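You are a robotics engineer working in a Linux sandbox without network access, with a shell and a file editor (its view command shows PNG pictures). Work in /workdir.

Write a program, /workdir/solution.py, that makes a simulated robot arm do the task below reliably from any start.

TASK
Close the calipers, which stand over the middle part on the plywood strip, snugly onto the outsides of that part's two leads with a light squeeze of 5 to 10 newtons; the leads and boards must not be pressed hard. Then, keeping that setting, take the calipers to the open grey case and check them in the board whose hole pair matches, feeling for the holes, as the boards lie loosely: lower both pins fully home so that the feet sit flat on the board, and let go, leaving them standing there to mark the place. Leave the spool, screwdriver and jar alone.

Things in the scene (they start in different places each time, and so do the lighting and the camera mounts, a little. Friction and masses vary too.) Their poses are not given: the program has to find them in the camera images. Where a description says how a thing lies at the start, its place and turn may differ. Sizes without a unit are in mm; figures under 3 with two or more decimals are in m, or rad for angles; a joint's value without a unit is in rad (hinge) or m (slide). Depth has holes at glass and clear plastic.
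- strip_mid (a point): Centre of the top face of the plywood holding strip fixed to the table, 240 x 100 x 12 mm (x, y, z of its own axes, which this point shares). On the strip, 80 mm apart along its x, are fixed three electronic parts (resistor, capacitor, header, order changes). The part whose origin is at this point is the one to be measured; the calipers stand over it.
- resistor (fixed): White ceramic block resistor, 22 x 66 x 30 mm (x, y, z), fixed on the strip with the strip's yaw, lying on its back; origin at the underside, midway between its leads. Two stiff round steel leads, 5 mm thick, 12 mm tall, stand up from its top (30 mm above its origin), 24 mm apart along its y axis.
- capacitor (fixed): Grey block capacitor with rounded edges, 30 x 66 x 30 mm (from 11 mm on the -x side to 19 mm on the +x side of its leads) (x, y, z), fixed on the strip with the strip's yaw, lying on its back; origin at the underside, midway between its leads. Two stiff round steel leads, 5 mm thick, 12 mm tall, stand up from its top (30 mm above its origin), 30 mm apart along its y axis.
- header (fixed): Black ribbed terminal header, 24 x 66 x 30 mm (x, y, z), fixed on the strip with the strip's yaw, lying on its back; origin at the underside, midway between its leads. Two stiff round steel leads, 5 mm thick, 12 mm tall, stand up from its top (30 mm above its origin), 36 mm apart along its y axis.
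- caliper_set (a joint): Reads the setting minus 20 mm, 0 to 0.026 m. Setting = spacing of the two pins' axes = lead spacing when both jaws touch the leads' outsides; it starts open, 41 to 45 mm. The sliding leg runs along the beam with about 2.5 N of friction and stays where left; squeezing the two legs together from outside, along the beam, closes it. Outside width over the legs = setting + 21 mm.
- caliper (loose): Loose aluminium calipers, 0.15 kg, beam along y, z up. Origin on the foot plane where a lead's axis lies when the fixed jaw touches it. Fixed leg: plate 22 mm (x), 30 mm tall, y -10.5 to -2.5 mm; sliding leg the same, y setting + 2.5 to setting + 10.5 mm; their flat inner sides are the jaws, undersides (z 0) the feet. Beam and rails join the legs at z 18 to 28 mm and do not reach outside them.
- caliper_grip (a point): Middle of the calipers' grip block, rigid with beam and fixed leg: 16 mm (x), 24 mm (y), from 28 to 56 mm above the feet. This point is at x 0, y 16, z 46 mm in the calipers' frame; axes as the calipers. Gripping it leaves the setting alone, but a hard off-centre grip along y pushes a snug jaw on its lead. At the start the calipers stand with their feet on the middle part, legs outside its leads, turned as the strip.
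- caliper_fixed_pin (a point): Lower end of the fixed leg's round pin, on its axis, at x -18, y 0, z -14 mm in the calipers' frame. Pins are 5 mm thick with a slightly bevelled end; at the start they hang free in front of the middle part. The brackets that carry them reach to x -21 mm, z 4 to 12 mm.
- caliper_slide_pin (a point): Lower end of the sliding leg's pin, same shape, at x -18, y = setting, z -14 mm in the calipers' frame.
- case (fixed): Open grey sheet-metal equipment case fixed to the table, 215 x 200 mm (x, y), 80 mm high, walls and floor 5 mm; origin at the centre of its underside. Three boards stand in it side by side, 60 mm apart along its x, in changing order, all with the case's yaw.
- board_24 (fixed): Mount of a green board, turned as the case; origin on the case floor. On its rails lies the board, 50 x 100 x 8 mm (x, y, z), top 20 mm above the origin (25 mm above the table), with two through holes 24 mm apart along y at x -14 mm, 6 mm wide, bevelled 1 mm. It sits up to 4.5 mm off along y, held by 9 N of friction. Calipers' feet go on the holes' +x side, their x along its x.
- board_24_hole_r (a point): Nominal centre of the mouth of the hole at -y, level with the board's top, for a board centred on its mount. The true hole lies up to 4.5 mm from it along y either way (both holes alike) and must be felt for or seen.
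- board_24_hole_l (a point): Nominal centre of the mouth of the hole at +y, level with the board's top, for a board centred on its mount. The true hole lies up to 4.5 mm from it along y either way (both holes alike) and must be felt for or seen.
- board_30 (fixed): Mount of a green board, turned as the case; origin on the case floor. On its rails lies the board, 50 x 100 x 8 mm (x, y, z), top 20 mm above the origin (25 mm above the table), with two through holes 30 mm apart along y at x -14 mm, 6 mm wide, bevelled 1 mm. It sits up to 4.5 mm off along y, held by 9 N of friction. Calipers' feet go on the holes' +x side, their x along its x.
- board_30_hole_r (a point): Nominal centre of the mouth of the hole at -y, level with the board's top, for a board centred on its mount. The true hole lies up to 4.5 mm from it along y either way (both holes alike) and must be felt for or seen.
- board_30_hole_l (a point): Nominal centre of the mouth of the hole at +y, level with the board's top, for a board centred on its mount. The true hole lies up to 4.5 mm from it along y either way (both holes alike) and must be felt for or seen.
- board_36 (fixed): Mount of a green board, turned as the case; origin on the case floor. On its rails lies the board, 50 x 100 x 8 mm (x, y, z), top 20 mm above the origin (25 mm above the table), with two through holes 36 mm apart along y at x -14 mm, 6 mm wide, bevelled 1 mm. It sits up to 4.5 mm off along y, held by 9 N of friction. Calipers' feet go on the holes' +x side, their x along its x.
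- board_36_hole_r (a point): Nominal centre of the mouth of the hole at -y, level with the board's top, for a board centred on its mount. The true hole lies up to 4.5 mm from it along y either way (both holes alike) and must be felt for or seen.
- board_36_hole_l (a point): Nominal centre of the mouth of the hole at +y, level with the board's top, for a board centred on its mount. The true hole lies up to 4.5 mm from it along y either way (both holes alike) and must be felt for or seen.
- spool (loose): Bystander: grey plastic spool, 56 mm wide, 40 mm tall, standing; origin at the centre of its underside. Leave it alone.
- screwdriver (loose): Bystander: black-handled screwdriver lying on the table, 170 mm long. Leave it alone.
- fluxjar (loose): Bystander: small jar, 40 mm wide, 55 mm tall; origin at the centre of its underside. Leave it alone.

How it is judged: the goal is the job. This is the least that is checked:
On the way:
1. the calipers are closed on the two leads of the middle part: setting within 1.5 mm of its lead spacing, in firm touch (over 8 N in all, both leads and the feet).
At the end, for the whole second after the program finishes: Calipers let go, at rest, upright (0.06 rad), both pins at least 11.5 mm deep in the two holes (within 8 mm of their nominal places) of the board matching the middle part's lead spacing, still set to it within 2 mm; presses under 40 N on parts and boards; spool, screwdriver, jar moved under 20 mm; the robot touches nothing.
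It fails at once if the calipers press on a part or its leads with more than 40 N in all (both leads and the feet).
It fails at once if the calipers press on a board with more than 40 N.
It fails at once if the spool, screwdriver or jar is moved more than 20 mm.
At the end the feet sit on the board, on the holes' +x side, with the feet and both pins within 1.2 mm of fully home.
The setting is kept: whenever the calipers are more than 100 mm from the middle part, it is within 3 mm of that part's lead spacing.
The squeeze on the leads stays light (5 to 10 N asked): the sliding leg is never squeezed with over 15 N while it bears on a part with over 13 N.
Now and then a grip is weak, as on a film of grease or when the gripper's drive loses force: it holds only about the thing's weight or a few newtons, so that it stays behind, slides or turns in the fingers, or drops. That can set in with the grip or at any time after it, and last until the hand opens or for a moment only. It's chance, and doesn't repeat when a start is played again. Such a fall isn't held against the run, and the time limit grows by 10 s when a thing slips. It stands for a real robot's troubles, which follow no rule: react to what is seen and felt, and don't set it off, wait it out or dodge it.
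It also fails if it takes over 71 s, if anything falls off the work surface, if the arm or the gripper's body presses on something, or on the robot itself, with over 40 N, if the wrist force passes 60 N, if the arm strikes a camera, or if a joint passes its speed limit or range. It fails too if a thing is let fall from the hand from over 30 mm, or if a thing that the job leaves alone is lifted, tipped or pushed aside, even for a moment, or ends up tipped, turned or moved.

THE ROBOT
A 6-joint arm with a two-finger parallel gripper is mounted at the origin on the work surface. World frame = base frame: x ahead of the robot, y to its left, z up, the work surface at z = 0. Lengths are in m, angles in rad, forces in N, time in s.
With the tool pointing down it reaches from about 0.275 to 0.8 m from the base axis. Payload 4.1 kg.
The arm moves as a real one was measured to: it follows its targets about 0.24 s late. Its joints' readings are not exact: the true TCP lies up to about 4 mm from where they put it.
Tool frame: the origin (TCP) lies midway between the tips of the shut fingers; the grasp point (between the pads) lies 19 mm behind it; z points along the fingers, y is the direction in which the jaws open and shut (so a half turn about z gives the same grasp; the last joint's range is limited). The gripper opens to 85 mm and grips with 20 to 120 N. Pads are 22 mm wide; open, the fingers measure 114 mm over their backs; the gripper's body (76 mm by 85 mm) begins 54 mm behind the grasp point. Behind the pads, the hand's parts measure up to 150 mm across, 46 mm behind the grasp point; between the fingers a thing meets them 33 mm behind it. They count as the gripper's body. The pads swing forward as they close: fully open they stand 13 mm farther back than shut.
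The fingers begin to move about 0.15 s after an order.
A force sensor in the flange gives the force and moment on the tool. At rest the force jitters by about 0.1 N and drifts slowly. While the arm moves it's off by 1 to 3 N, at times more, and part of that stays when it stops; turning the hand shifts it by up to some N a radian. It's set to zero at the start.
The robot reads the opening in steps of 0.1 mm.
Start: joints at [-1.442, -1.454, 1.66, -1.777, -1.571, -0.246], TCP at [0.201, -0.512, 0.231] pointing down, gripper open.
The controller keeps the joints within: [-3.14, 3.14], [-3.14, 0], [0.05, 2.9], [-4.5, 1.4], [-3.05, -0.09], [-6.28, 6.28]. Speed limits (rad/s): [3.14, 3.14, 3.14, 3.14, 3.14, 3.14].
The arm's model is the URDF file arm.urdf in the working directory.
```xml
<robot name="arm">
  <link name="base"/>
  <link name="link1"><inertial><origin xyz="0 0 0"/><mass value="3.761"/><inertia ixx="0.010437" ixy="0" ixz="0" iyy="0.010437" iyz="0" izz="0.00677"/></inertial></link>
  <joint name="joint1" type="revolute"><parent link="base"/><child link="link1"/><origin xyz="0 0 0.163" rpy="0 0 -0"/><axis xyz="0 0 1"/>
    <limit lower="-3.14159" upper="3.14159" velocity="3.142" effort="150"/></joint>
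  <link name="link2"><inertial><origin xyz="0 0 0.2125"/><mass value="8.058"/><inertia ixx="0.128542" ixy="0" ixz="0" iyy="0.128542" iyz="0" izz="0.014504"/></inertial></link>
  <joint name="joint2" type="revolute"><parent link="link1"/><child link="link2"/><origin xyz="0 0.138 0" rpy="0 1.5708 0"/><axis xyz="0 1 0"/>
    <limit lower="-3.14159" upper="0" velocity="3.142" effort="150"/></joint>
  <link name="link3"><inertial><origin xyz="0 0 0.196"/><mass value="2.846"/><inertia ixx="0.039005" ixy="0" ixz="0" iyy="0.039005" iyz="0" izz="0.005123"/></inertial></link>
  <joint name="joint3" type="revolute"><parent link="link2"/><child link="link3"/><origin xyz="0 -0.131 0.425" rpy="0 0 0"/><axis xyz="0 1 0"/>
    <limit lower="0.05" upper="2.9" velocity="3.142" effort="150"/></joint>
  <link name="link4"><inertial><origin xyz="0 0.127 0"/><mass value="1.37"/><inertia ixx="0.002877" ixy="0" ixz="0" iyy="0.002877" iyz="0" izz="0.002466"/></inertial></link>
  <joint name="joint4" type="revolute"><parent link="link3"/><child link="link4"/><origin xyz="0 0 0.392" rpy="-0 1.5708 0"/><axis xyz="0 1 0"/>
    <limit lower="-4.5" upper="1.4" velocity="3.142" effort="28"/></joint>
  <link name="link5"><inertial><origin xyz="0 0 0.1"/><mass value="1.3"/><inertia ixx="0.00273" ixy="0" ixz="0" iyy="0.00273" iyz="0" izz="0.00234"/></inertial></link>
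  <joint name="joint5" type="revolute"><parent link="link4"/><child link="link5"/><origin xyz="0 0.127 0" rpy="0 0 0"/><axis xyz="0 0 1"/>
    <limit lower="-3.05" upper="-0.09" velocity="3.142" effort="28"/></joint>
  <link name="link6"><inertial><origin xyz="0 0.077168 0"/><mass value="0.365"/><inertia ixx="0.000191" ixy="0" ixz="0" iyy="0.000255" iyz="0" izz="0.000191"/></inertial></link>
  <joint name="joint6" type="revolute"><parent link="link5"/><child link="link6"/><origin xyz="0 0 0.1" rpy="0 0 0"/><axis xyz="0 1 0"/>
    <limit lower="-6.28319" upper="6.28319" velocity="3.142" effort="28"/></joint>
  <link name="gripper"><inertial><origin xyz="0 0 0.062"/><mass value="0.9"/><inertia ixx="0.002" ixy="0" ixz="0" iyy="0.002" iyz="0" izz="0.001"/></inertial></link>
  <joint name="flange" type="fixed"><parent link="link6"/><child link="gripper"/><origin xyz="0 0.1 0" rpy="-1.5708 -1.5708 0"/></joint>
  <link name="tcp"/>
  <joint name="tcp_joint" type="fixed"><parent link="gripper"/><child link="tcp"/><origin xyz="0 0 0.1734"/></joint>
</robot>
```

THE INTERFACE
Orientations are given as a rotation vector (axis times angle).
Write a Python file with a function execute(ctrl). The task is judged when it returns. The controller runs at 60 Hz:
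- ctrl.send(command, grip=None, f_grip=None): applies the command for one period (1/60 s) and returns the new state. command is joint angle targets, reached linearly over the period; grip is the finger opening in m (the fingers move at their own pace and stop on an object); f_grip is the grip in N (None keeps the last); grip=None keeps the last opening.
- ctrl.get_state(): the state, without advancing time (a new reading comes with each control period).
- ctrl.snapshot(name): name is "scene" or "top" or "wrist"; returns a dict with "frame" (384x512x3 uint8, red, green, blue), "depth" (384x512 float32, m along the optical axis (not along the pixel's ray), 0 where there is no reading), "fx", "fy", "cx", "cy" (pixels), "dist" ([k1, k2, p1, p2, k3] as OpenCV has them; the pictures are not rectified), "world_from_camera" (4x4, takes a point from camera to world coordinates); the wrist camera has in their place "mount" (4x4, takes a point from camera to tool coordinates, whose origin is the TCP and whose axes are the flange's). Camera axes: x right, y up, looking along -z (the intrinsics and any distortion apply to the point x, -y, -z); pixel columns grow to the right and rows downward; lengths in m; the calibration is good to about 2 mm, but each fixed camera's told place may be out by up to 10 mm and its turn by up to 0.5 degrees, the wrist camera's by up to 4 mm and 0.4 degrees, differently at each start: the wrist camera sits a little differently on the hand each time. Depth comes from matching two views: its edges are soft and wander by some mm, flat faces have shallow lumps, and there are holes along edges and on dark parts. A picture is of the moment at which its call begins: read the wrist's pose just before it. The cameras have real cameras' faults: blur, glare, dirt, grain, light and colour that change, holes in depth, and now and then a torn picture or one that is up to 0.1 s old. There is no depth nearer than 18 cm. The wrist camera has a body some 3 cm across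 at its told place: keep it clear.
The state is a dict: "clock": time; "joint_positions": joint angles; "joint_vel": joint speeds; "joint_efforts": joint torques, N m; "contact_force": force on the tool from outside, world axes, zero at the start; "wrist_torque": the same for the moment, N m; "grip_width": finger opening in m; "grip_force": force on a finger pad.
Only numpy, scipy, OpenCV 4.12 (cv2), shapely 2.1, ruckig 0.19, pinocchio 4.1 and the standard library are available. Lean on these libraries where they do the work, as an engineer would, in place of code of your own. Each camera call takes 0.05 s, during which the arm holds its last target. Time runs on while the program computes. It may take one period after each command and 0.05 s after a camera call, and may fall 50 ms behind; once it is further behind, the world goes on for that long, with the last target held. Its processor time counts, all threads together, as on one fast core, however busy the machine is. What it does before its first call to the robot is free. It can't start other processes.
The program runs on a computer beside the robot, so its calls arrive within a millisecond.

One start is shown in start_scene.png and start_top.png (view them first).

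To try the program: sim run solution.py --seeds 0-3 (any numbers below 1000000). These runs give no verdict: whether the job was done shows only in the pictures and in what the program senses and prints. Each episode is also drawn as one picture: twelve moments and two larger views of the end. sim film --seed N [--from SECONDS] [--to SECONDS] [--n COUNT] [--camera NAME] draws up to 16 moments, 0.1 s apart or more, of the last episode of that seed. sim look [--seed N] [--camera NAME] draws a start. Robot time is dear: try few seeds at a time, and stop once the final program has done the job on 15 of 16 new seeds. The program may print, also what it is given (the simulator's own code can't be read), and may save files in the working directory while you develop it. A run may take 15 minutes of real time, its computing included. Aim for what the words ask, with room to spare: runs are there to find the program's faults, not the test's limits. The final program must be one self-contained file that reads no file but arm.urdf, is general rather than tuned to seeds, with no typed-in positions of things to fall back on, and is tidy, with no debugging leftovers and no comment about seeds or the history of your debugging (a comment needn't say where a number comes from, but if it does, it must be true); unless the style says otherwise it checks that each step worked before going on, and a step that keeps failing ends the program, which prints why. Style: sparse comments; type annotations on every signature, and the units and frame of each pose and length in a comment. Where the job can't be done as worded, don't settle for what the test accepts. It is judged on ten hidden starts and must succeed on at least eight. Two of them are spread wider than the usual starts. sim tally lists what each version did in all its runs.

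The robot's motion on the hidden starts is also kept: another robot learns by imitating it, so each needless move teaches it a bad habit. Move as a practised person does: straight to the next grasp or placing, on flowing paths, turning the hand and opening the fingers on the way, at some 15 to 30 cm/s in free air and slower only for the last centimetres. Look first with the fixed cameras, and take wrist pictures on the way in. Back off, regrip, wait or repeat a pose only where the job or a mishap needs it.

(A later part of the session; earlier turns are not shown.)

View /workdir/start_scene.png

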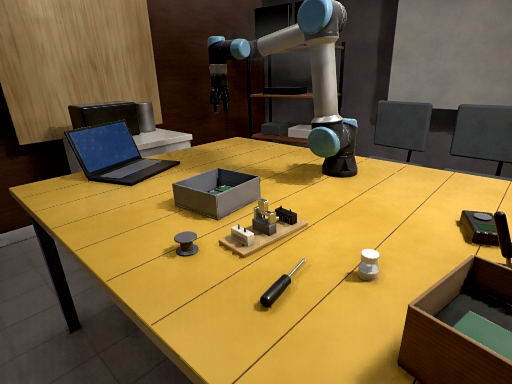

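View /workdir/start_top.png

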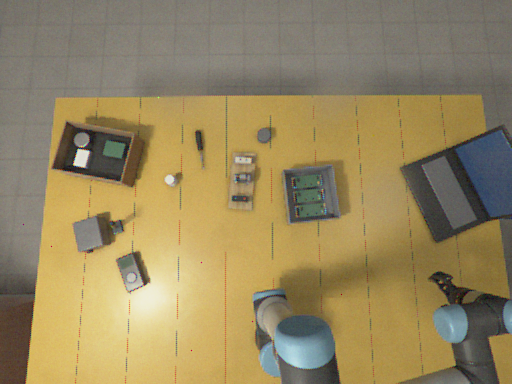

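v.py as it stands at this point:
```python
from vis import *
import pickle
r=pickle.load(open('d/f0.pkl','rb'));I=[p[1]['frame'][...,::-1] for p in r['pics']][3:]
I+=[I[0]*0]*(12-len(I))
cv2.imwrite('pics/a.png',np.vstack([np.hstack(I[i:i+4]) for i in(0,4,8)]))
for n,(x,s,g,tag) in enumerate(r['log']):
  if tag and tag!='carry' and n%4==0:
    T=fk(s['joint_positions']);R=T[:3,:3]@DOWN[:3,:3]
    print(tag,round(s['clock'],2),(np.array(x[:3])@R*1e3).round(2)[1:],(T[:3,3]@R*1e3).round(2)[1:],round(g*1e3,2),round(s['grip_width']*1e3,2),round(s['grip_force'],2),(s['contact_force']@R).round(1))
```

```bash
cd /workdir; cat > solution.py <<'E'
"""Set the calipers on the middle part's leads and stand them in the matching board.

Units: m, rad, N, s. A pose is a 4x4 matrix, in the world frame unless a comment says otherwise.
The hand frame is the tool frame half turned about y: origin at the TCP, z up along the hand,
y along the jaws' travel, the wrist camera on its -x side.
"""
import itertools
from dataclasses import dataclass
from typing import Any, Callable

import cv2
import numpy as np
import pinocchio as pin
from ruckig import InputParameter, Ruckig, Trajectory
from scipy.ndimage import gaussian_filter1d

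Array = np.ndarray
cv2.setNumThreads(1)

DT = 1 / 60  # s
LEAD = 0.10  # s, commands run this far ahead to offset the servo's lag
FREE_SPEED = 0.28  # m/s
TOOL_IN_HAND = np.diag([-1.0, 1.0, -1.0, 1.0])
SPACINGS = (0.036, 0.030, 0.024)  # m
LEGS = 0.021  # m, width over the legs minus the setting
BLOCK_WIDTH = 0.024  # m
GRIP_POINT = (0.0, 0.016, 0.033)  # m, calipers' frame: the TCP when holding the block
PIN_X, PIN_LENGTH = -0.018, 0.014  # m, calipers' frame
PART_TOP, BOARD_TOP, CARRY_HEIGHT = 0.042, 0.025, 0.12  # m, world z of the calipers' feet
SQUEEZE, HOLD = 9.0, 40.0  # N on a pad
GOOD_FIT = 0.11  # edge score

# Height templates: centre x, y, size x, y and height as the top camera sees it; m, own frames.
CASE = [(0, 0, 0.215, 0.2, 0.06), (0, 0, 0.195, 0.18, 0.005),
        *[(x, 0, 0.05, 0.1, 0.025) for x in (-0.06, 0, 0.06)]]
STRIP = [(0, 0, 0.24, 0.1, 0.012), *[(x, 0, 0.025, 0.066, 0.04) for x in (-0.08, 0, 0.08)],
         (0, 0, 0.022, 0.06, 0.075)]
CELL, MAP_CORNER, MAP_SHAPE = 0.005, np.array([0.1, -0.7]), (280, 170)  # m; m, world xy; cells y, x


class Failure(Exception):
    """A step that cannot be made to work."""


class Mishap(Exception):
    """The calipers are not where they should be and have to be taken up anew."""


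# ---------------------------------------------------------------- geometry

def pose(x: float = 0, y: float = 0, z: float = 0,
         yaw: float = 0, pitch: float = 0, roll: float = 0) -> Array:
    out = np.eye(4)
    out[:3, :3] = pin.rpy.rpyToMatrix(float(roll), float(pitch), float(yaw))
    out[:3, 3] = x, y, z
    return out


def coords(frame: Array) -> Array:
    """Inverse of pose(), with yaw in the full turn that the last joint can make."""
    roll, pitch, yaw = pin.rpy.matrixToRpy(frame[:3, :3])
    return np.r_[frame[:3, 3], (yaw + 2.1) % (2 * np.pi) - 2.1, pitch, roll]


def inv(frame: Array) -> Array:
    return np.linalg.inv(frame)


def apply(frame: Array, points: Array) -> Array:
    return points @ frame[:3, :3].T + frame[:3, 3]


def raised(frame: Array, height: float) -> Array:
    return pose(z=height) @ frame  # height: m along world z


def caliper_boxes(setting: float) -> Array:
    """Corners (m, calipers' frame): fixed leg, bracket, block, sliding leg, bracket, beam, pins."""
    s = setting * 1e3
    return 1e-3 * np.array([
        [(-11, -10.5, 0), (11, -2.5, 30)], [(-21, -10.5, 4), (-11, 2.5, 12)],
        [(-8, 4, 28), (8, 28, 55)],
        [(-11, s + 2.5, 0), (11, s + 10.5, 30)], [(-21, s - 2.5, 4), (-11, s + 10.5, 12)],
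        [(-8, -2.5, 18), (8, s + 2.5, 28)],
        [(-20, -2, -14), (-16, 2, 4)], [(-20, s - 2, -14), (-16, s + 2, 4)]])


def pad_setback(width: float) -> float:
    """How far (m, hand z) the fingertips stand behind the TCP at this opening (m)."""
    return 0.0572 - float(np.sqrt(0.0575 ** 2 - (width / 2 - 0.0055) ** 2))


def finger_boxes(width: float) -> Array:
    """Corners (m, hand frame) of the two fingers at this opening (m)."""
    y, z = width / 2, pad_setback(width)
    return np.array([[(-0.011, y, z), (0.011, y + 0.009, z + 0.08)],
                     [(-0.011, -y - 0.009, z), (0.011, -y, z + 0.08)],
                     [(-0.011, y, z + 0.02), (0.011, y + 0.02, z + 0.08)],
                     [(-0.011, -y - 0.02, z + 0.02), (0.011, -y, z + 0.08)]])


def box_edges(boxes: Array) -> tuple[Array, Array, Array]:
    """Points 2 mm apart on the boxes' edges, with each one's direction and box number."""
    points, directions, owners = [], [], []
    for number, (low, high) in enumerate(boxes):
        for a in range(3):
            b, c = (a + 1) % 3, (a + 2) % 3
            along = np.arange(low[a] + 0.001, high[a], 0.002)
            for u, v in itertools.product((low[b], high[b]), (low[c], high[c])):
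                edge = np.empty((len(along), 3))
                edge[:, a], edge[:, b], edge[:, c] = along, u, v
                points.append(edge)
                directions += [a] * len(along)
                owners += [number] * len(along)
    return np.vstack(points), np.eye(3)[directions], np.array(owners)


def hidden(points: Array, eye: Array, boxes: Array) -> Array:
    """Which points a box hides from the eye; all in one frame, m."""
    ray = (eye - points + 1e-12)[:, None]
    a = (boxes[:, 0] + 1e-4 - points[:, None]) / ray
    b = (boxes[:, 1] - 1e-4 - points[:, None]) / ray
    return (np.maximum(np.minimum(a, b).max(2), 0) < np.maximum(a, b).min(2)).any(1)


# ---------------------------------------------------------------- vision

@dataclass
class View:
    shot: dict[str, Any]
    camera: Array  # pose
    hand: Array  # pose
    width: float  # m, finger opening

    def pixels(self, points: Array) -> Array:
        """Project world points (m)."""
        s = self.shot
        p = apply(inv(self.camera).astype(points.dtype), points)
        x, y = -p[:, 0] / p[:, 2], p[:, 1] / p[:, 2]
        k1, k2, p1, p2, k3 = map(float, s["dist"])
        r = np.minimum(x * x + y * y, 1.5)
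        gain = 1 + r * (k1 + r * (k2 + r * k3))
        return np.c_[s["fx"] * (x * gain + 2 * p1 * x * y + p2 * (r + 2 * x * x)) + s["cx"],
                     s["fy"] * (y * gain + 2 * p2 * x * y + p1 * (r + 2 * y * y)) + s["cy"]]

    def cloud(self, step: int = 2) -> Array:
        """World points (m) of every step-th depth pixel."""
        s = self.shot
        depth = s["depth"][::step, ::step]
        v, u = np.nonzero(depth > 0)
        matrix = np.array([[s["fx"], 0, s["cx"]], [0, s["fy"], s["cy"]], [0, 0, 1]])
        rays = cv2.undistortPoints(np.c_[u, v][:, None] * float(step), matrix, s["dist"])[:, 0]
        return apply(self.camera, np.c_[rays, np.ones(len(u))] * [1, -1, -1] * depth[v, u, None])


def height_map(view: View) -> tuple[Array, Array]:
    """Heights (m) over the table on the world grid, and which cells were seen."""
    points = view.cloud(1)
    cell = np.floor((points[:, :2] - MAP_CORNER) / CELL).astype(int)
    keep = (cell >= 0).all(1) & (cell < MAP_SHAPE[::-1]).all(1) & (points[:, 2] > -0.05)
    points, cell = points[keep], cell[keep]
    basis = np.c_[points[:, :2], np.ones(len(points))]
    height = points[:, 2] - np.median(points[:, 2])
    for band in (0.015, 0.006):
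        table = np.flatnonzero(abs(height) < band)[::7]
        height = points[:, 2] - basis @ np.linalg.lstsq(basis[table], points[table, 2])[0]
    index, size = cell[:, 1] * MAP_SHAPE[1] + cell[:, 0], MAP_SHAPE[0] * MAP_SHAPE[1]
    count = np.bincount(index, minlength=size)
    mean = np.bincount(index, np.clip(height, 0, 0.1), size) / np.maximum(count, 1)
    return np.float32(mean.reshape(MAP_SHAPE)), np.float32(count.reshape(MAP_SHAPE) > 0)


def match_template(heights: Array, seen: Array, template: list[tuple]) -> tuple[Array, float]:
    """Best pose of a height template on the table (x pointing ahead), and its relative misfit."""
    gx, gy = np.meshgrid(*[np.arange(-32, 33) * CELL] * 2)
    best = (np.eye(4), np.inf)
    for yaw in np.radians(np.arange(-90, 90, 5)):
        x, y = np.cos(yaw) * gx + np.sin(yaw) * gy, np.cos(yaw) * gy - np.sin(yaw) * gx
        shape = np.zeros(x.shape, np.float32)
        for cx, cy, sx, sy, height in template:
            shape[(abs(x - cx) < sx / 2) & (abs(y - cy) < sy / 2)] = height
        mask = cv2.dilate(np.float32(shape > 0), np.ones((7, 7)))
        shape = cv2.GaussianBlur(shape, (0, 0), 0.8)
        hh, hs, ss = (cv2.matchTemplate(a, b, cv2.TM_CCORR) for a, b in
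                      ((heights ** 2, mask), (heights, shape), (seen, shape ** 2)))
        misfit, _, at, _ = cv2.minMaxLoc(1 + (hh - 2 * hs) / np.maximum(ss, (shape ** 2).sum() / 2))
        if misfit < best[1]:
            best = (pose(*(MAP_CORNER + (np.array(at) + 32.5) * CELL), 0, yaw), misfit)
    return best


def fit_edges(view: View, model: Callable[[Array], tuple[Array, Array]],
              spread: Array) -> tuple[Array, float]:
    """Parameters, within about +-spread, that lay the model's edges on the picture's; and a score.

    The model maps parameters to edge points (m) and their directions, in the world frame.
    """
    image = cv2.GaussianBlur(cv2.sqrt(view.shot["frame"].astype(np.float32) + 4), (0, 0), 0.6)
    random, sub = np.random.default_rng(0), 3
    count = len(spread)
    params = np.zeros(count)
    for scale, reach, blurs in ((0.5, 22, (1.5, 1.2, 0.8, 0.6)), (0.15, 9, (0.6, 0.4, 0.3)),
                                (0.05, 7, (0.3, 0.3, 0.3))):
        points, directions = model(params)
        at = view.pixels(points)
        tangent = view.pixels(points + 1e-4 * directions) - at
        tangent /= np.linalg.norm(tangent, axis=1, keepdims=True)
        normal = tangent[:, ::-1] * [1, -1]
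        slopes = np.float32([((view.pixels(model(params + 0.01 * step)[0]) - at) * normal).sum(1)
                             for step in np.diag(spread)]) * 100 * sub
        across = np.arange(-reach * sub - 1, reach * sub + 2)[:, None] / sub * normal[:, None]
        lines = sum(cv2.remap(image, np.float32((at + k * tangent)[:, None] + across), None,
                              cv2.INTER_LINEAR, borderMode=cv2.BORDER_REPLICATE) for k in (-1, 0, 1))
        contrast = cv2.transform((lines[:, 2:] - lines[:, :-2]) ** 2, np.ones((1, 3))) ** 0.5
        contrast /= contrast + 1
        contrast -= cv2.GaussianBlur(contrast, (0, 1), 3 * sub)
        rows = np.arange(len(at)) * contrast.shape[1]
        elite, covariance = np.zeros((1, count)), np.eye(count) * scale ** 2
        for blur in blurs:
            profile = cv2.GaussianBlur(contrast, (0, 1), blur * sub).ravel()
            trials = random.multivariate_normal(elite[0], covariance, 1200 if blur > 1.3 else 250)
            trials[0] = elite[0]
            columns = np.clip(np.float32(trials) @ slopes + reach * sub + 0.5, 0, 2 * reach * sub)
            scores = profile[columns.astype(np.intp) + rows].mean(1)
            scores -= 0.002 * ((trials + params / spread) ** 2).sum(1)
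            elite = trials[np.argsort(-scores)[:20]]
            covariance = np.cov(elite.T) + 1e-5 * np.eye(count)
        params = params + elite[:8].mean(0) * spread
    return params, float(scores.max())


def fit_fingertips(view: View) -> tuple[Array, float]:
    """The wrist camera's mounting error (m, hand frame), from the outline of the open pads."""
    outline = 1e-3 * np.array([[(11, 0, 3), (11, 0, 17)], [(-8, 0, 0), (8, 0, 0)],
                               [(-11, 1, 0), (-11, 6.5, 0)], [(-11, 7.5, 2), (-11, 7.5, 9)]])
    outline += [0, view.width / 2, pad_setback(view.width)]
    outline = np.vstack([outline, outline * [1, -1, 1]])
    points = np.linspace(outline[:, 0], outline[:, 1], 8, axis=1).reshape(-1, 3)
    directions = np.repeat(outline[:, 1] - outline[:, 0], 8, axis=0) @ view.hand[:3, :3].T
    return fit_edges(view, lambda p: (apply(view.hand, points - p), directions),
                     np.array([0.009, 0.007, 0.006]))


def fit_calipers(view: View, guess: Array, setting: float,
                 spread: tuple[float, ...]) -> tuple[Array, float, float]:
    """Refine the calipers' pose and setting (m); also gives the score.

    spread: x, y, z (m), yaw, pitch, roll (rad) about the grip point, calipers' frame; setting (m).
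    """
    boxes = caliper_boxes(setting)
    points, directions, owners = box_edges(boxes[:5])
    eye = view.camera[:3, 3]
    visible = ~hidden(points, apply(inv(guess), eye), boxes)
    visible &= ~hidden(apply(inv(view.hand) @ guess, points), apply(inv(view.hand), eye),
                       finger_boxes(view.width))
    if visible.sum() < 40:
        return guess, setting, 0.0
    points, directions = points[visible], directions[visible]
    sliding = np.outer(owners[visible] >= 3, [0, 1, 0])
    pivot = pose(*GRIP_POINT)
    before, after = guess @ pivot, inv(pivot)

    def model(p: Array) -> tuple[Array, Array]:
        frame = before @ pose(*p[:6]) @ after
        return apply(frame, points + p[6] * sliding), directions @ frame[:3, :3].T

    params, score = fit_edges(view, model, np.maximum(spread, 1e-6))
    return before @ pose(*params[:6]) @ after, setting + params[6], score


def fit_strip(view: View, guess: Array) -> tuple[Array, float]:
    """Refine a pose on the middle part's top along y and in yaw, from the outer parts' ends."""
    points = np.array([(c + x, y, 0) for c in (-0.08, 0.08) for y in (-0.033, 0.033)
                       for x in np.linspace(-0.008, 0.008, 10)])

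    def model(p: Array) -> tuple[Array, Array]:
        frame = guess @ pose(y=p[0], yaw=p[1])
        return apply(frame, points), np.tile(frame[:3, 0], (len(points), 1))

    params, score = fit_edges(view, model, np.array([0.005, 0.02]))
    return guess @ pose(y=params[0], yaw=params[1]), score


def find_holes(view: View, around: Array, half: tuple[float, float]) -> dict[float, Array]:
    """Hole pairs within +-half (m) of a pose on the boards' top: spacing (m) -> pose of the middle."""
    res = 0.0007  # m per pixel of the rectified picture
    x, y = np.meshgrid(*[np.arange(-h, h, res, dtype=np.float32) for h in half])
    plane = apply(np.float32(around), np.c_[x.ravel(), y.ravel(), 0 * x.ravel()])
    image = np.float32(cv2.remap(view.shot["frame"], np.float32(view.pixels(plane)).reshape(*x.shape, 2),
                                 None, cv2.INTER_LINEAR))
    red, green, blue = cv2.split(cv2.GaussianBlur(image, (0, 0), 1.0))
    board = np.float32(green - np.maximum(red, blue) > 0.05 * (green + 10))
    radius = np.hypot(*np.mgrid[-10:11, -10:11]) * res
    ring, disc = 1.0 * (abs(radius - 0.0059) < 0.0011), np.clip((0.0036 - radius) / 0.001, 0, 1)
    inner, outer, on_board = (cv2.filter2D(a, -1, k / k.sum())
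                              for a, k in ((green, disc), (green, ring), (board, ring)))
    dark = 1 - (inner + 3) / (outer + 3)
    peaks = (dark == cv2.dilate(dark, np.ones((9, 9)))) & (dark > 0.15) & (on_board > 0.7)
    spots = []
    for v, u in np.argwhere(peaks[4:-4, 4:-4]) + 4:
        patch = np.s_[v - 3:v + 4, u - 3:u + 4]
        weight = np.maximum(dark[patch] - 0.6 * dark[v, u], 0)
        spots.append([np.average(a[patch], weights=weight) for a in (x, y)] + [dark[v, u]])
    pairs = {}
    for a, b in sorted(itertools.combinations(np.array(spots), 2), key=lambda p: min(p[0][2], p[1][2])):
        (dx, dy), (mx, my) = (b - a)[:2], (a + b)[:2] / 2
        spacing = min(SPACINGS, key=lambda s: abs(s - np.hypot(dx, dy)))
        if abs(np.hypot(dx, dy) - spacing) < 0.0015 and abs(dx) < 0.2 * dy and abs(my) < 0.03:
            # The board ends 11 mm from the holes on their -x side.
            behind, ahead = (board[(abs(x - mx - side) < 0.003) & (abs(y - my) < 0.01)].sum()
                             for side in (-0.017, 0.017))
            turn = np.pi * (behind > 2 * ahead + 100)
            pairs[spacing] = around @ pose(mx, my, 0, np.arctan2(-dx, dy) + turn)
    return pairs


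# ---------------------------------------------------------------- motion

class Arm:
    """Moves the hand by overlapping straight strokes, so that paths flow through their corners."""

    def __init__(self, ctrl: Any) -> None:
        self.model = pin.buildModelFromUrdf("arm.urdf")
        self.data = self.model.createData()
        self.tcp = self.model.getFrameId("tcp")
        self.ctrl = ctrl
        self.state = ctrl.get_state()
        self.joints = np.array(self.state["joint_positions"])
        self.goal = coords(self.hand)  # m, rad, world: where the strokes end
        self.point = self.goal.copy()  # m, rad, world: where they are now
        self.strokes: list[tuple[float, Array, Trajectory]] = []
        self.clock = 0.0
        self.opening, self.grip_force = 0.085, 20.0  # m, N
        self.mount_error = np.zeros(3)  # m, hand frame
        self.holding = False

    def forward(self, joints: Array) -> Array:
        pin.framesForwardKinematics(self.model, self.data, np.asarray(joints))
        return self.data.oMf[self.tcp].homogeneous @ TOOL_IN_HAND

    @property
    def hand(self) -> Array:
        return self.forward(self.state["joint_positions"])

    @property
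    def width(self) -> float:
        return self.state["grip_width"]

    def solve(self, hand: Array, joints: Array) -> Array:
        """Joint angles for a hand pose, starting from nearby ones."""
        for _ in range(20):
            now = self.forward(joints)
            error = np.r_[hand[:3, 3] - now[:3, 3], pin.log3(hand[:3, :3] @ now[:3, :3].T)]
            if abs(error).max() < 1e-6:
                return joints
            jacobian = pin.computeFrameJacobian(self.model, self.data, joints, self.tcp,
                                                pin.LOCAL_WORLD_ALIGNED)
            joints = joints + np.linalg.solve(jacobian, error)
        raise Failure("the hand's path leaves the arm's reach")

    def step(self, pace: float = 1.0) -> None:
        self.clock += pace * DT
        self.strokes = [s for s in self.strokes if self.clock < s[0] + s[2].duration]
        point = self.goal - sum(change * (1 - profile.at_time(self.clock - start)[0][0])
                                for start, change, profile in self.strokes)
        self.joints = self.solve(pose(*(point + (point - self.point) * LEAD / DT)), self.joints)
        self.point = point
        self.state = self.ctrl.send(self.joints, self.opening, self.grip_force)
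        if self.holding and self.width < BLOCK_WIDTH - 0.005:
            self.holding = False
            raise Mishap("the calipers slipped out of the fingers")

    def run(self, seconds: float) -> None:
        for _ in range(round(seconds / DT)):
            self.step()

    def start(self, hand: Array, speed: float = FREE_SPEED) -> None:
        """Add a stroke from the last goal to a hand pose; speed in m/s."""
        change = coords(hand) - self.goal
        length = max(np.linalg.norm(change[:3]), 0.18 * np.linalg.norm(change[3:]), 1e-4)  # m
        limits, profile = InputParameter(1), Trajectory(1)
        limits.target_position, limits.max_velocity = [1.0], [speed / length]
        limits.max_acceleration, limits.max_jerk = [0.7 / length], [3.5 / length]
        Ruckig(1).calculate(limits, profile)
        self.strokes.append((self.clock, change, profile))
        self.goal = self.goal + change

    def finish(self, early: float = 0.0) -> None:
        """Run the strokes until this many seconds before their end."""
        end = max((start + profile.duration for start, _, profile in self.strokes), default=self.clock)
        self.run(end - self.clock - early)

    def go(self, hand: Array, speed: float = FREE_SPEED, early: float = 0.0) -> None:
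        self.start(hand, speed)
        self.finish(early)

    def slide(self, velocity: Array) -> None:
        """One period at a small velocity (m/s, world), on top of any strokes."""
        self.goal[:3] += velocity * DT
        self.step()

    def brake(self) -> None:
        if self.strokes:
            for pace in 0.5 + 0.5 * np.cos(np.linspace(0, np.pi, 22)):
                self.step(pace)
        self.strokes, self.goal = [], self.point.copy()

    def force(self) -> Array:
        return np.array(self.state["contact_force"])  # N, world

    def tare(self, periods: int = 8) -> Array:
        readings = []
        for _ in range(periods):
            self.step()
            readings.append(self.force())
        return np.mean(readings, axis=0)

    def look(self, name: str = "wrist") -> View:
        self.state = self.ctrl.get_state()
        hand, shot = self.hand, self.ctrl.snapshot(name)
        camera = (hand @ pose(*self.mount_error) @ TOOL_IN_HAND @ shot["mount"] if name == "wrist"
                  else shot["world_from_camera"])
        return View(shot, camera, hand, self.width)


# ---------------------------------------------------------------- the job

class Job:
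    def __init__(self, ctrl: Any) -> None:
        self.arm = Arm(ctrl)
        self.strip, self.case = np.eye(4), np.eye(4)  # poses on the table
        self.calipers = np.eye(4)  # pose, as last seen standing or lying
        self.held = np.eye(4)  # calipers' pose in the hand frame
        self.setting = 0.043  # m
        self.holes: Array | None = None  # pose midway between the matching holes

    def say(self, text: str) -> None:
        print(f"{self.arm.state['clock']:5.1f} s  {text}")

    def run(self) -> None:
        self.survey()
        self.squeeze(self.approach())
        for _ in range(4):
            try:
                self.pick_up()
                self.carry()
                self.insert()
                self.let_go()
                return
            except Mishap as mishap:
                self.say(f"{mishap}")
                self.recover()
        raise Failure("the calipers could not be stood in the board")

    def survey(self) -> None:
        """Place the strip and the case roughly, and calibrate the wrist camera on the fingertips."""
        arm = self.arm
        for _ in range(3):
            heights, seen = height_map(arm.look("top"))
            self.strip, strip_misfit = match_template(heights, seen, STRIP)
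            self.case, case_misfit = match_template(heights, seen, CASE)
            self.say(f"DBG misfit {strip_misfit:.2f} {case_misfit:.2f} {coords(self.strip)[:4].round(2)} {coords(self.case)[:4].round(2)}")
            if strip_misfit < 0.35 and case_misfit < 0.5:
                break
        else:
            raise Failure("the top camera does not show the strip and the case")
        for _ in range(3):
            error, score = fit_fingertips(arm.look())
            self.say(f"DBG fingers {error.round(4)} {score:.2f}")
            if score > 0.17:
                arm.mount_error = error
                return
        raise Failure("the wrist camera does not show the fingertips")

    def approach(self) -> Array:
        """Bring the open fingers down beside the legs; gives the pose of the middle part's top."""
        arm = self.arm
        arm.go(raised(self.strip, 0.19), early=0.5)
        arm.go(raised(self.strip, 0.145), 0.07, early=0.2)
        for _ in range(4):
            view = arm.look()
            points = apply(inv(self.strip), view.cloud())
            # The plywood tells the camera's height when the picture was taken.
            rise = np.median(points[(abs(points[:, :2]) < (0.1, 0.03)).all(1), 2].clip(max=0.03)) - 0.012
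            wood = (abs(points[:, :2]) < (0.1, 0.03)).all(1) & (points[:, 2] < 0.028)
            rise = np.median(points[wood, 2]) - 0.012
            view.camera = raised(view.camera, -rise)
            block = points[(abs(points[:, :2]) < 0.06).all(1) & (abs(points[:, 2] - rise - 0.098) < 0.008)]
            if len(block) < 20:
                continue
            x, y, _ = block.mean(0)
            guess = self.strip @ pose(x, y - GRIP_POINT[1], PART_TOP)
            self.calipers, self.setting, score = fit_calipers(
                view, guess, 0.043, (0.004, 0.004, 0.004, 0.08, 0, 0, 0.003))
            arm.step()
            part, strip_score = fit_strip(view, self.calipers @ pose(y=self.setting / 2))
            self.say(f"DBG rise {rise:.4f} cal {coords(self.calipers)[:4].round(4)} set {self.setting:.4f} {score:.2f} strip {coords(inv(self.calipers @ pose(y=self.setting / 2)) @ part)[[1,3]].round(4)} {strip_score:.2f}")
            if score > GOOD_FIT and strip_score > GOOD_FIT:
                break
        else:
            raise Failure("the calipers were not found on the middle part")
        part[2, 3] = self.calipers[2, 3] = PART_TOP
        off_centre = abs((inv(part) @ self.calipers)[1, 3] + self.setting / 2)
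        near = self.setting + LEGS + 2 * off_centre + 0.002  # m, opening just clear of the legs
        arm.opening = min(near + 0.01, 0.085)
        arm.go(raised(part, 0.06), early=0.4)
        arm.go(raised(part, 0.016 - pad_setback(near)), 0.15, early=0.1)
        arm.opening = near
        arm.run(0.2)
        return part

    def squeeze(self, part: Array) -> None:
        """Close the legs on the leads, feeling at each spacing that a part can have."""
        arm = self.arm
        for _ in range(3):
            start = arm.opening
            spacing = self.close_on_leads(part[:3, 1])
            if spacing is not None:
                break
            self.say("the squeeze did not build up")
            arm.opening = min(start, arm.width + 0.006)
            arm.run(0.4)
        else:
            raise Failure("the jaws could not be closed on the leads")
        self.say(f"lead spacing {spacing * 1e3:.0f} mm, squeezed with {arm.state['grip_force']:.1f} N")
        self.setting = spacing
        for _ in range(3):
            view = arm.look()
            guess = pose(*view.hand[:2, 3], PART_TOP, arm.goal[3]) @ pose(y=-spacing / 2)
            self.calipers, setting, score = fit_calipers(view, guess, spacing,
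                                                         (0.003, 0.002, 0.005, 0.02, 0, 0, 0.002))
            self.say(f"DBG after {coords(inv(guess) @ self.calipers)[:4].round(4)} {setting:.4f} {score:.2f}")
            if score > GOOD_FIT and abs(setting - spacing) < 0.002:
                break
        else:
            raise Failure("the calipers do not look closed on the leads")
        # Across the jaws, the pads tell the calipers' place better than the camera does.
        self.calipers = guess @ pose(*(inv(guess) @ self.calipers)[:3, 3] * (1, 0, 1))
        arm.opening = arm.width + 2 * abs(GRIP_POINT[1] - spacing / 2) + 0.005
        arm.run(0.15)
        arm.go(self.calipers @ pose(*GRIP_POINT), 0.15, early=0.05)

    def close_on_leads(self, across: Array) -> float | None:
        """The lead spacing (m), or None if the fingers stall; across: the jaws' axis, world."""
        arm = self.arm
        zero = arm.tare()
        spacings = [s for s in SPACINGS if s + LEGS < arm.opening]
        side = 0.0  # N along the jaws' axis
        setback, still, snug = pad_setback(arm.opening), 0.0, 0.0
        for _ in range(round(7 / DT)):
            side += 0.4 * ((arm.force() - zero) @ across - side)
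            # Rise as the pads swing forward, and give way sideways to stay centred on the leads.
            rise, setback = setback - pad_setback(arm.opening), pad_setback(arm.opening)
            give = np.clip(0.0007 * (side - np.clip(side, -0.4, 0.4)), -0.004, 0.004)
            arm.slide(give * across + [0, 0, rise / DT])
            pad, touch = arm.state["grip_force"], spacings[0] + LEGS
            centred = abs(side) < 1.0
            still += DT
            if arm.opening > touch - 0.00049:
                if abs(side) < 2.0 and pad < 6.0 and arm.width - arm.opening < 0.003:
                    arm.opening, still = max(arm.opening - 0.013 * DT, touch - 0.0005), 0.0
                elif centred and still > 0.3 and pad < SQUEEZE - 0.5 and arm.width - arm.opening < 0.001:
                    arm.opening, still = max(arm.opening - 0.0002, touch - 0.0005), 0.0
            elif still > 0.2 and centred and pad < 4.6 and arm.width < touch - 0.00025:
                spacings.pop(0)
                if not spacings:
                    return None
            elif still > 0.22 and abs(pad - SQUEEZE) > 0.5 and pad >= 4.6 and (centred or pad > SQUEEZE):
                order = max(arm.opening - (SQUEEZE - pad) / 12000, touch - 0.0011)
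                if order != arm.opening:
                    arm.opening, still = order, 0.0
            snug = snug + DT if centred and abs(pad - SQUEEZE) < 0.9 else 0.0
            if snug > 0.25 and abs(arm.width - touch) < 0.0015:
                return spacings[0]
            if still > 1.2:
                break
        return None

    def pick_up(self) -> None:
        """Close on the block; the hand is already round it."""
        arm = self.arm
        arm.opening, arm.grip_force = BLOCK_WIDTH - 0.01, HOLD
        for _ in range(round(1.0 / DT)):
            arm.step()
            if arm.state["grip_force"] > HOLD / 2:
                break
        if abs(arm.width - BLOCK_WIDTH) > 0.003:
            raise Mishap("the fingers did not close on the block")
        self.held = inv(arm.hand) @ self.calipers
        self.held[1, 3] = -GRIP_POINT[1]
        arm.holding = True

    def hand_for(self, calipers: Array) -> Array:
        return calipers @ inv(self.held)

    def home(self) -> Array:
        """The calipers' pose when they stand in the holes."""
        return self.holes @ pose(-PIN_X, -self.setting / 2)

    def check_grip(self, view: View) -> None:
        """Follow the calipers' pose in the hand, where they can slide and turn between the pads."""
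        guess = view.hand @ self.held
        found, _, score = fit_calipers(view, guess, self.setting, (0.003, 0.001, 0.005, 0, 0.06, 0, 0))
        self.say(f"DBG grip {coords(inv(guess) @ found).round(4)} {score:.2f} pad {self.arm.state['grip_force']:.0f}")

    def carry(self) -> None:
        """Lift the calipers and bring the pins over the matching holes."""
        arm = self.arm
        lift = CARRY_HEIGHT - self.calipers[2, 3]
        arm.go(raised(pose(*arm.goal), lift), 0.2, early=0.36)
        if self.holes is None:
            middle = self.case @ pose(0.004, -self.setting / 2, CARRY_HEIGHT)
            arm.go(self.hand_for(middle), early=0.55)
            self.choose_board()
        arm.go(self.hand_for(raised(self.home(), CARRY_HEIGHT - BOARD_TOP)), early=0.4)

    def choose_board(self) -> None:
        """Pick the board by its holes, or as the one left over if the calipers hide them."""
        arm = self.arm
        for _ in range(5):
            pairs = find_holes(arm.look(), raised(self.case, BOARD_TOP), (0.115, 0.06))
            self.say(f"DBG pairs { {s: coords(inv(self.case) @ p)[[0,1,3]].round(3).tolist() for s, p in pairs.items()} }")
            if self.setting in pairs:
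                self.holes = pairs[self.setting]
                return
            if len(pairs) == 2:
                first, second = pairs.values()
                places = [(inv(first) @ p)[0, 3] for p in (first, second)]
                centre = (inv(first) @ self.case)[0, 3] - 0.014
                x = max((-0.12, -0.06, 0.06, 0.12),
                        key=lambda c: (min(abs(c - p) for p in places) > 0.03, -abs(c - centre)))
                self.holes = first @ pose(x, (inv(first) @ second)[1, 3] / 2)
                return
            arm.run(0.2)
        raise Failure("no board with matching holes was seen")

    def aim(self) -> None:
        """On the way down, take the holes and the calipers from one close picture."""
        arm = self.arm
        arm.go(self.hand_for(raised(self.home(), PIN_LENGTH + 0.045)), 0.2, early=0.25)
        arm.go(self.hand_for(raised(self.home(), PIN_LENGTH + 0.033)), 0.025, early=0.08)
        for _ in range(4):
            view = arm.look()
            holes = find_holes(view, self.holes, (0.035, 0.05)).get(self.setting)
            self.check_grip(view)
            if holes is not None:
                self.say(f"DBG holes {coords(inv(self.holes) @ holes)[[0,1,3]].round(4)}")
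                self.holes = holes
                return
            arm.run(0.1)
        raise Failure("the matching holes were not seen from close by")

    def insert(self) -> None:
        """Lower the pins, giving way sideways and feeling round for the holes, until the feet sit."""
        arm = self.arm
        self.aim()
        arm.go(self.hand_for(raised(self.home(), PIN_LENGTH + 0.018)), 0.1, early=0.35)
        arm.go(self.hand_for(raised(self.home(), PIN_LENGTH + 0.005)), 0.06, early=0.1)
        zero, force = None, np.zeros(3)
        readings = []
        pressed, search, peak = 0.0, 0.0, np.zeros(3)
        for _ in range(round(9 / DT)):
            gap = (arm.hand @ self.held)[2, 3] - BOARD_TOP  # m, feet over the board
            if len(readings) < 14:
                readings.append(arm.force())
                zero = np.mean(readings[-8:], axis=0)
            else:
                force += 0.4 * (arm.force() - zero - force)
            peak = np.maximum(peak, abs(force))
            velocity = np.clip(0.0007 * (force - np.clip(force, -1.5, 1.5)), -0.004, 0.004)
            speed = 0.007 if gap < 0.004 else 0.012
            velocity[2] = -np.interp(force[2], (1.5, 3.0, 5.0, 15.0), (speed, 0.002, 0.0, -0.005))
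            pressed = pressed + DT if force[2] > 3.5 else 0.0
            if gap < 0.005 and pressed > 0.15 or gap < -0.005:
                break
            if gap > 0.009 and pressed > 0.4:
                search += DT
                angle = 7.0 * np.sqrt(search)
                velocity += 0.006 * np.array([np.cos(angle), np.sin(angle), 0])
            arm.slide(velocity)
        else:
            raise Mishap("the pins did not go home")
        self.say(f"DBG home gap {gap:.4f} peak {peak.round(1)} search {search:.2f} off {coords(inv(self.home()) @ arm.hand @ self.held)[:2].round(4)}")

    def let_go(self) -> None:
        """Open, draw back, and see that the calipers stand in the holes."""
        arm = self.arm
        arm.holding, arm.opening = False, BLOCK_WIDTH + 0.016
        arm.run(0.2)
        arm.go(pose(*arm.goal) @ pose(z=0.07), 0.2)
        arm.run(0.15)
        for _ in range(3):
            found, _, score = fit_calipers(arm.look(), self.home(), self.setting,
                                           (0.003, 0.003, 0.005, 0.03, 0.05, 0.03, 0))
            error = coords(inv(self.home()) @ found)
            self.say(f"DBG end {error.round(4)} {score:.2f}")
            if score > GOOD_FIT and (abs(error) < (0.004, 0.004, 0.006, 0.1, 0.1, 0.1)).all():
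                self.say("the calipers stand in the matching board")
                return
        raise Mishap("the calipers do not stand in the holes")

    def recover(self) -> None:
        arm = self.arm
        arm.holding = False
        arm.brake()
        arm.opening = 0.085
        arm.go(pose(*arm.goal[:2], 0.17, arm.goal[3]))
        arm.run(0.3)
        arm.look()
        arm.look("top")
        raise Failure("no recovery")


def execute(ctrl: Any) -> None:
    job = Job(ctrl)
    try:
        job.run()
    except Failure as failure:
        job.arm.holding = False
        job.arm.brake()
        job.say(f"stopped: {failure}")
E
sed -i '/^from scipy.ndimage/d; /rise = np.median(points\[(abs/d' solution.py
cat > harness.txt <<'E'

_execute=execute
class _Rec:
    def __init__(s,c):s.c=c;s.log=[];s.pics=[]
    def get_state(s):return s.c.get_state()
    def send(s,q,g=None,f=None):
        st=s.c.send(q,g,f);s.log.append((np.array(q),g,st));return st
    def snapshot(s,n):
        st=s.c.get_state();p=s.c.snapshot(n);s.pics.append((n,st,p));return p
def execute(ctrl):
    import pickle,time
    r=_Rec(ctrl)
    try:_execute(r)
    finally:
        n=f"d/r{int(r.pics[0][2]['frame'].sum())%100000}_{len(r.log)}.pkl";print(n);pickle.dump((r.log,r.pics),open(n,'wb'))
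E
cat > off.py <<'E'
from solution import *
import pickle,time
class C:
    def __init__(s,st):s.st=st
    def get_state(s):return s.st
    def snapshot(s,n):return s.p
def mk(st):
    c=C(st);a=Arm(c)
    def look(st,p,n='wrist'):c.st=st;c.p=p;return a.look(n)
    return a,look
def draw(v,T,s,S=5,hw=(70,55)):
    b=caliper_boxes(s);X,_,_=box_edges(b[:5]);X=X[~hidden(X,apply(inv(T),v.camera[:3,3]),b)];U=v.pixels(apply(T,X))
    c=np.clip(U.mean(0).astype(int),hw,np.array([512,384])-hw);x0,y0=c-hw;x1,y1=c+hw
    im=cv2.resize((255*(v.shot['frame'][y0:y1,x0:x1,::-1]/255)**.7).astype(np.uint8),None,fx=S,fy=S,interpolation=cv2.INTER_CUBIC)
    for u in (U-[x0,y0]+.5)*S:cv2.circle(im,tuple(u.astype(int)),1,(0,0,255),-1)
    return im
E
cat > v.py <<'E'
from off import *
np.set_printoptions(suppress=True,linewidth=150)
for k in ('e0','e1','e2','f0'):
  r=pickle.load(open(f'd/{k}.pkl','rb'));a,look=mk(r['pics'][0][0]);t=time.process_time()
  H=height_map(look(r['pics'][0][0],r['top'],'top'))
  for T in(STRIP,CASE):m=match_template(*H,T);print(coords(m[0]).round(3),m[1],time.process_time()-t)
  e,s=fit_fingertips(look(*r['pics'][0]));print(e,s);a.mount_error=e
  t=time.process_time();print({s:coords(p)[[0,1,3]].round(4) for s,p in find_holes(look(*r['pics'][1]),raised(m[0],.025),(.115,.06)).items()},time.process_time()-t)
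held=pose(0,-.016,-.034);I=[]
for j in range(6,12):
  v=look(*r['pics'][j]);g=v.hand@held;t=time.process_time()
  f,_,s=fit_calipers(v,g,.036,(0.003, 0.001, 0.005, 0, 0.06, 0, 0));print(j,coords(inv(g)@f).round(4),s,time.process_time()-t);I.append(draw(v,f,.036))
cv2.imwrite('pics/a.png',np.vstack([np.hstack(I[:3]),np.hstack(I[3:])]))
E
OMP_NUM_THREADS=1 python3 v.py
```

View /workdir/pics/a.png

```text
[ 0.542  0.193  0.     0.087 -0.     0.   ] 0.08543252944946289 0.15764906699999998
[ 0.638 -0.188  0.     0.262 -0.     0.   ] 0.3028874397277832 0.257089863
[-0.00222758 -0.00131553 -0.00399603] 0.29582521319389343
{0.036: array([ 0.6204, -0.1857,  0.252 ]), 0.03: array([ 0.5623, -0.2008,  0.2507]), 0.024: array([ 0.6788, -0.1695,  0.2481])} 0.02280642200000005
[ 0.503  0.213  0.     0.262 -0.     0.   ] 0.12216567993164062 0.19688367299999998
[ 0.598 -0.087  0.     0.436 -0.     0.   ] 0.3353543281555176 0.32188153799999997
[-0.00429116  0.00147332 -0.00259575] 0.3087981343269348
{0.03: array([ 0.6469, -0.0813,  0.4027]), 0.036: array([ 0.5918, -0.107 ,  0.3942]), 0.024: array([ 0.5361, -0.1298,  0.3995])} 0.021674248999999923
[ 0.532  0.193  0.    -0.262  0.     0.   ] 0.08343923091888428 0.17484934100000005
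[ 0.632 -0.152  0.     0.436 -0.     0.   ] 0.30764299631118774 0.3019707220000001
[-0.00550119 -0.00166436 -0.00153253] 0.2802993059158325
{0.024: array([ 0.555 , -0.1815,  0.4401]), 0.036: array([ 0.6644, -0.1307,  0.4361]), 0.03: array([ 0.6104, -0.1581,  0.4432])} 0.024735045000000122
[ 0.503  0.213  0.     0.262 -0.     0.   ] 0.12216567993164062 0.17999720899999994
[ 0.598 -0.087  0.     0.436 -0.     0.   ] 0.3353543281555176 0.2856540059999999
[-0.00423151  0.00146102 -0.00265825] 0.30669042468070984
{0.03: array([ 0.6469, -0.0813,  0.4018]), 0.036: array([ 0.5917, -0.1071,  0.3995]), 0.024: array([ 0.5359, -0.1298,  0.3938])} 0.021687857000000088
6 [-0.0002 -0.0002  0.0007  0.     -0.0018  0.    ] 0.2062681019306183 0.02525047200000019
7 [-0.0005 -0.0003  0.0018  0.     -0.0064  0.    ] 0.177777498960495 0.02457704900000013
8 [-0.0004 -0.0002 -0.0004  0.      0.0248  0.    ] 0.1734073907136917 0.025449743000000025
9 [-0.0002 -0.0004  0.0009  0.     -0.0002  0.    ] 0.19145327806472778 0.02361662099999995
10 [-0.0001 -0.0003  0.0006 -0.     -0.0028 -0.    ] 0.1907416582107544 0.025764094000000126
11 [-0.0003 -0.0004  0.0002  0.      0.014  -0.    ] 0.19831986725330353 0.02607400900000001
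```

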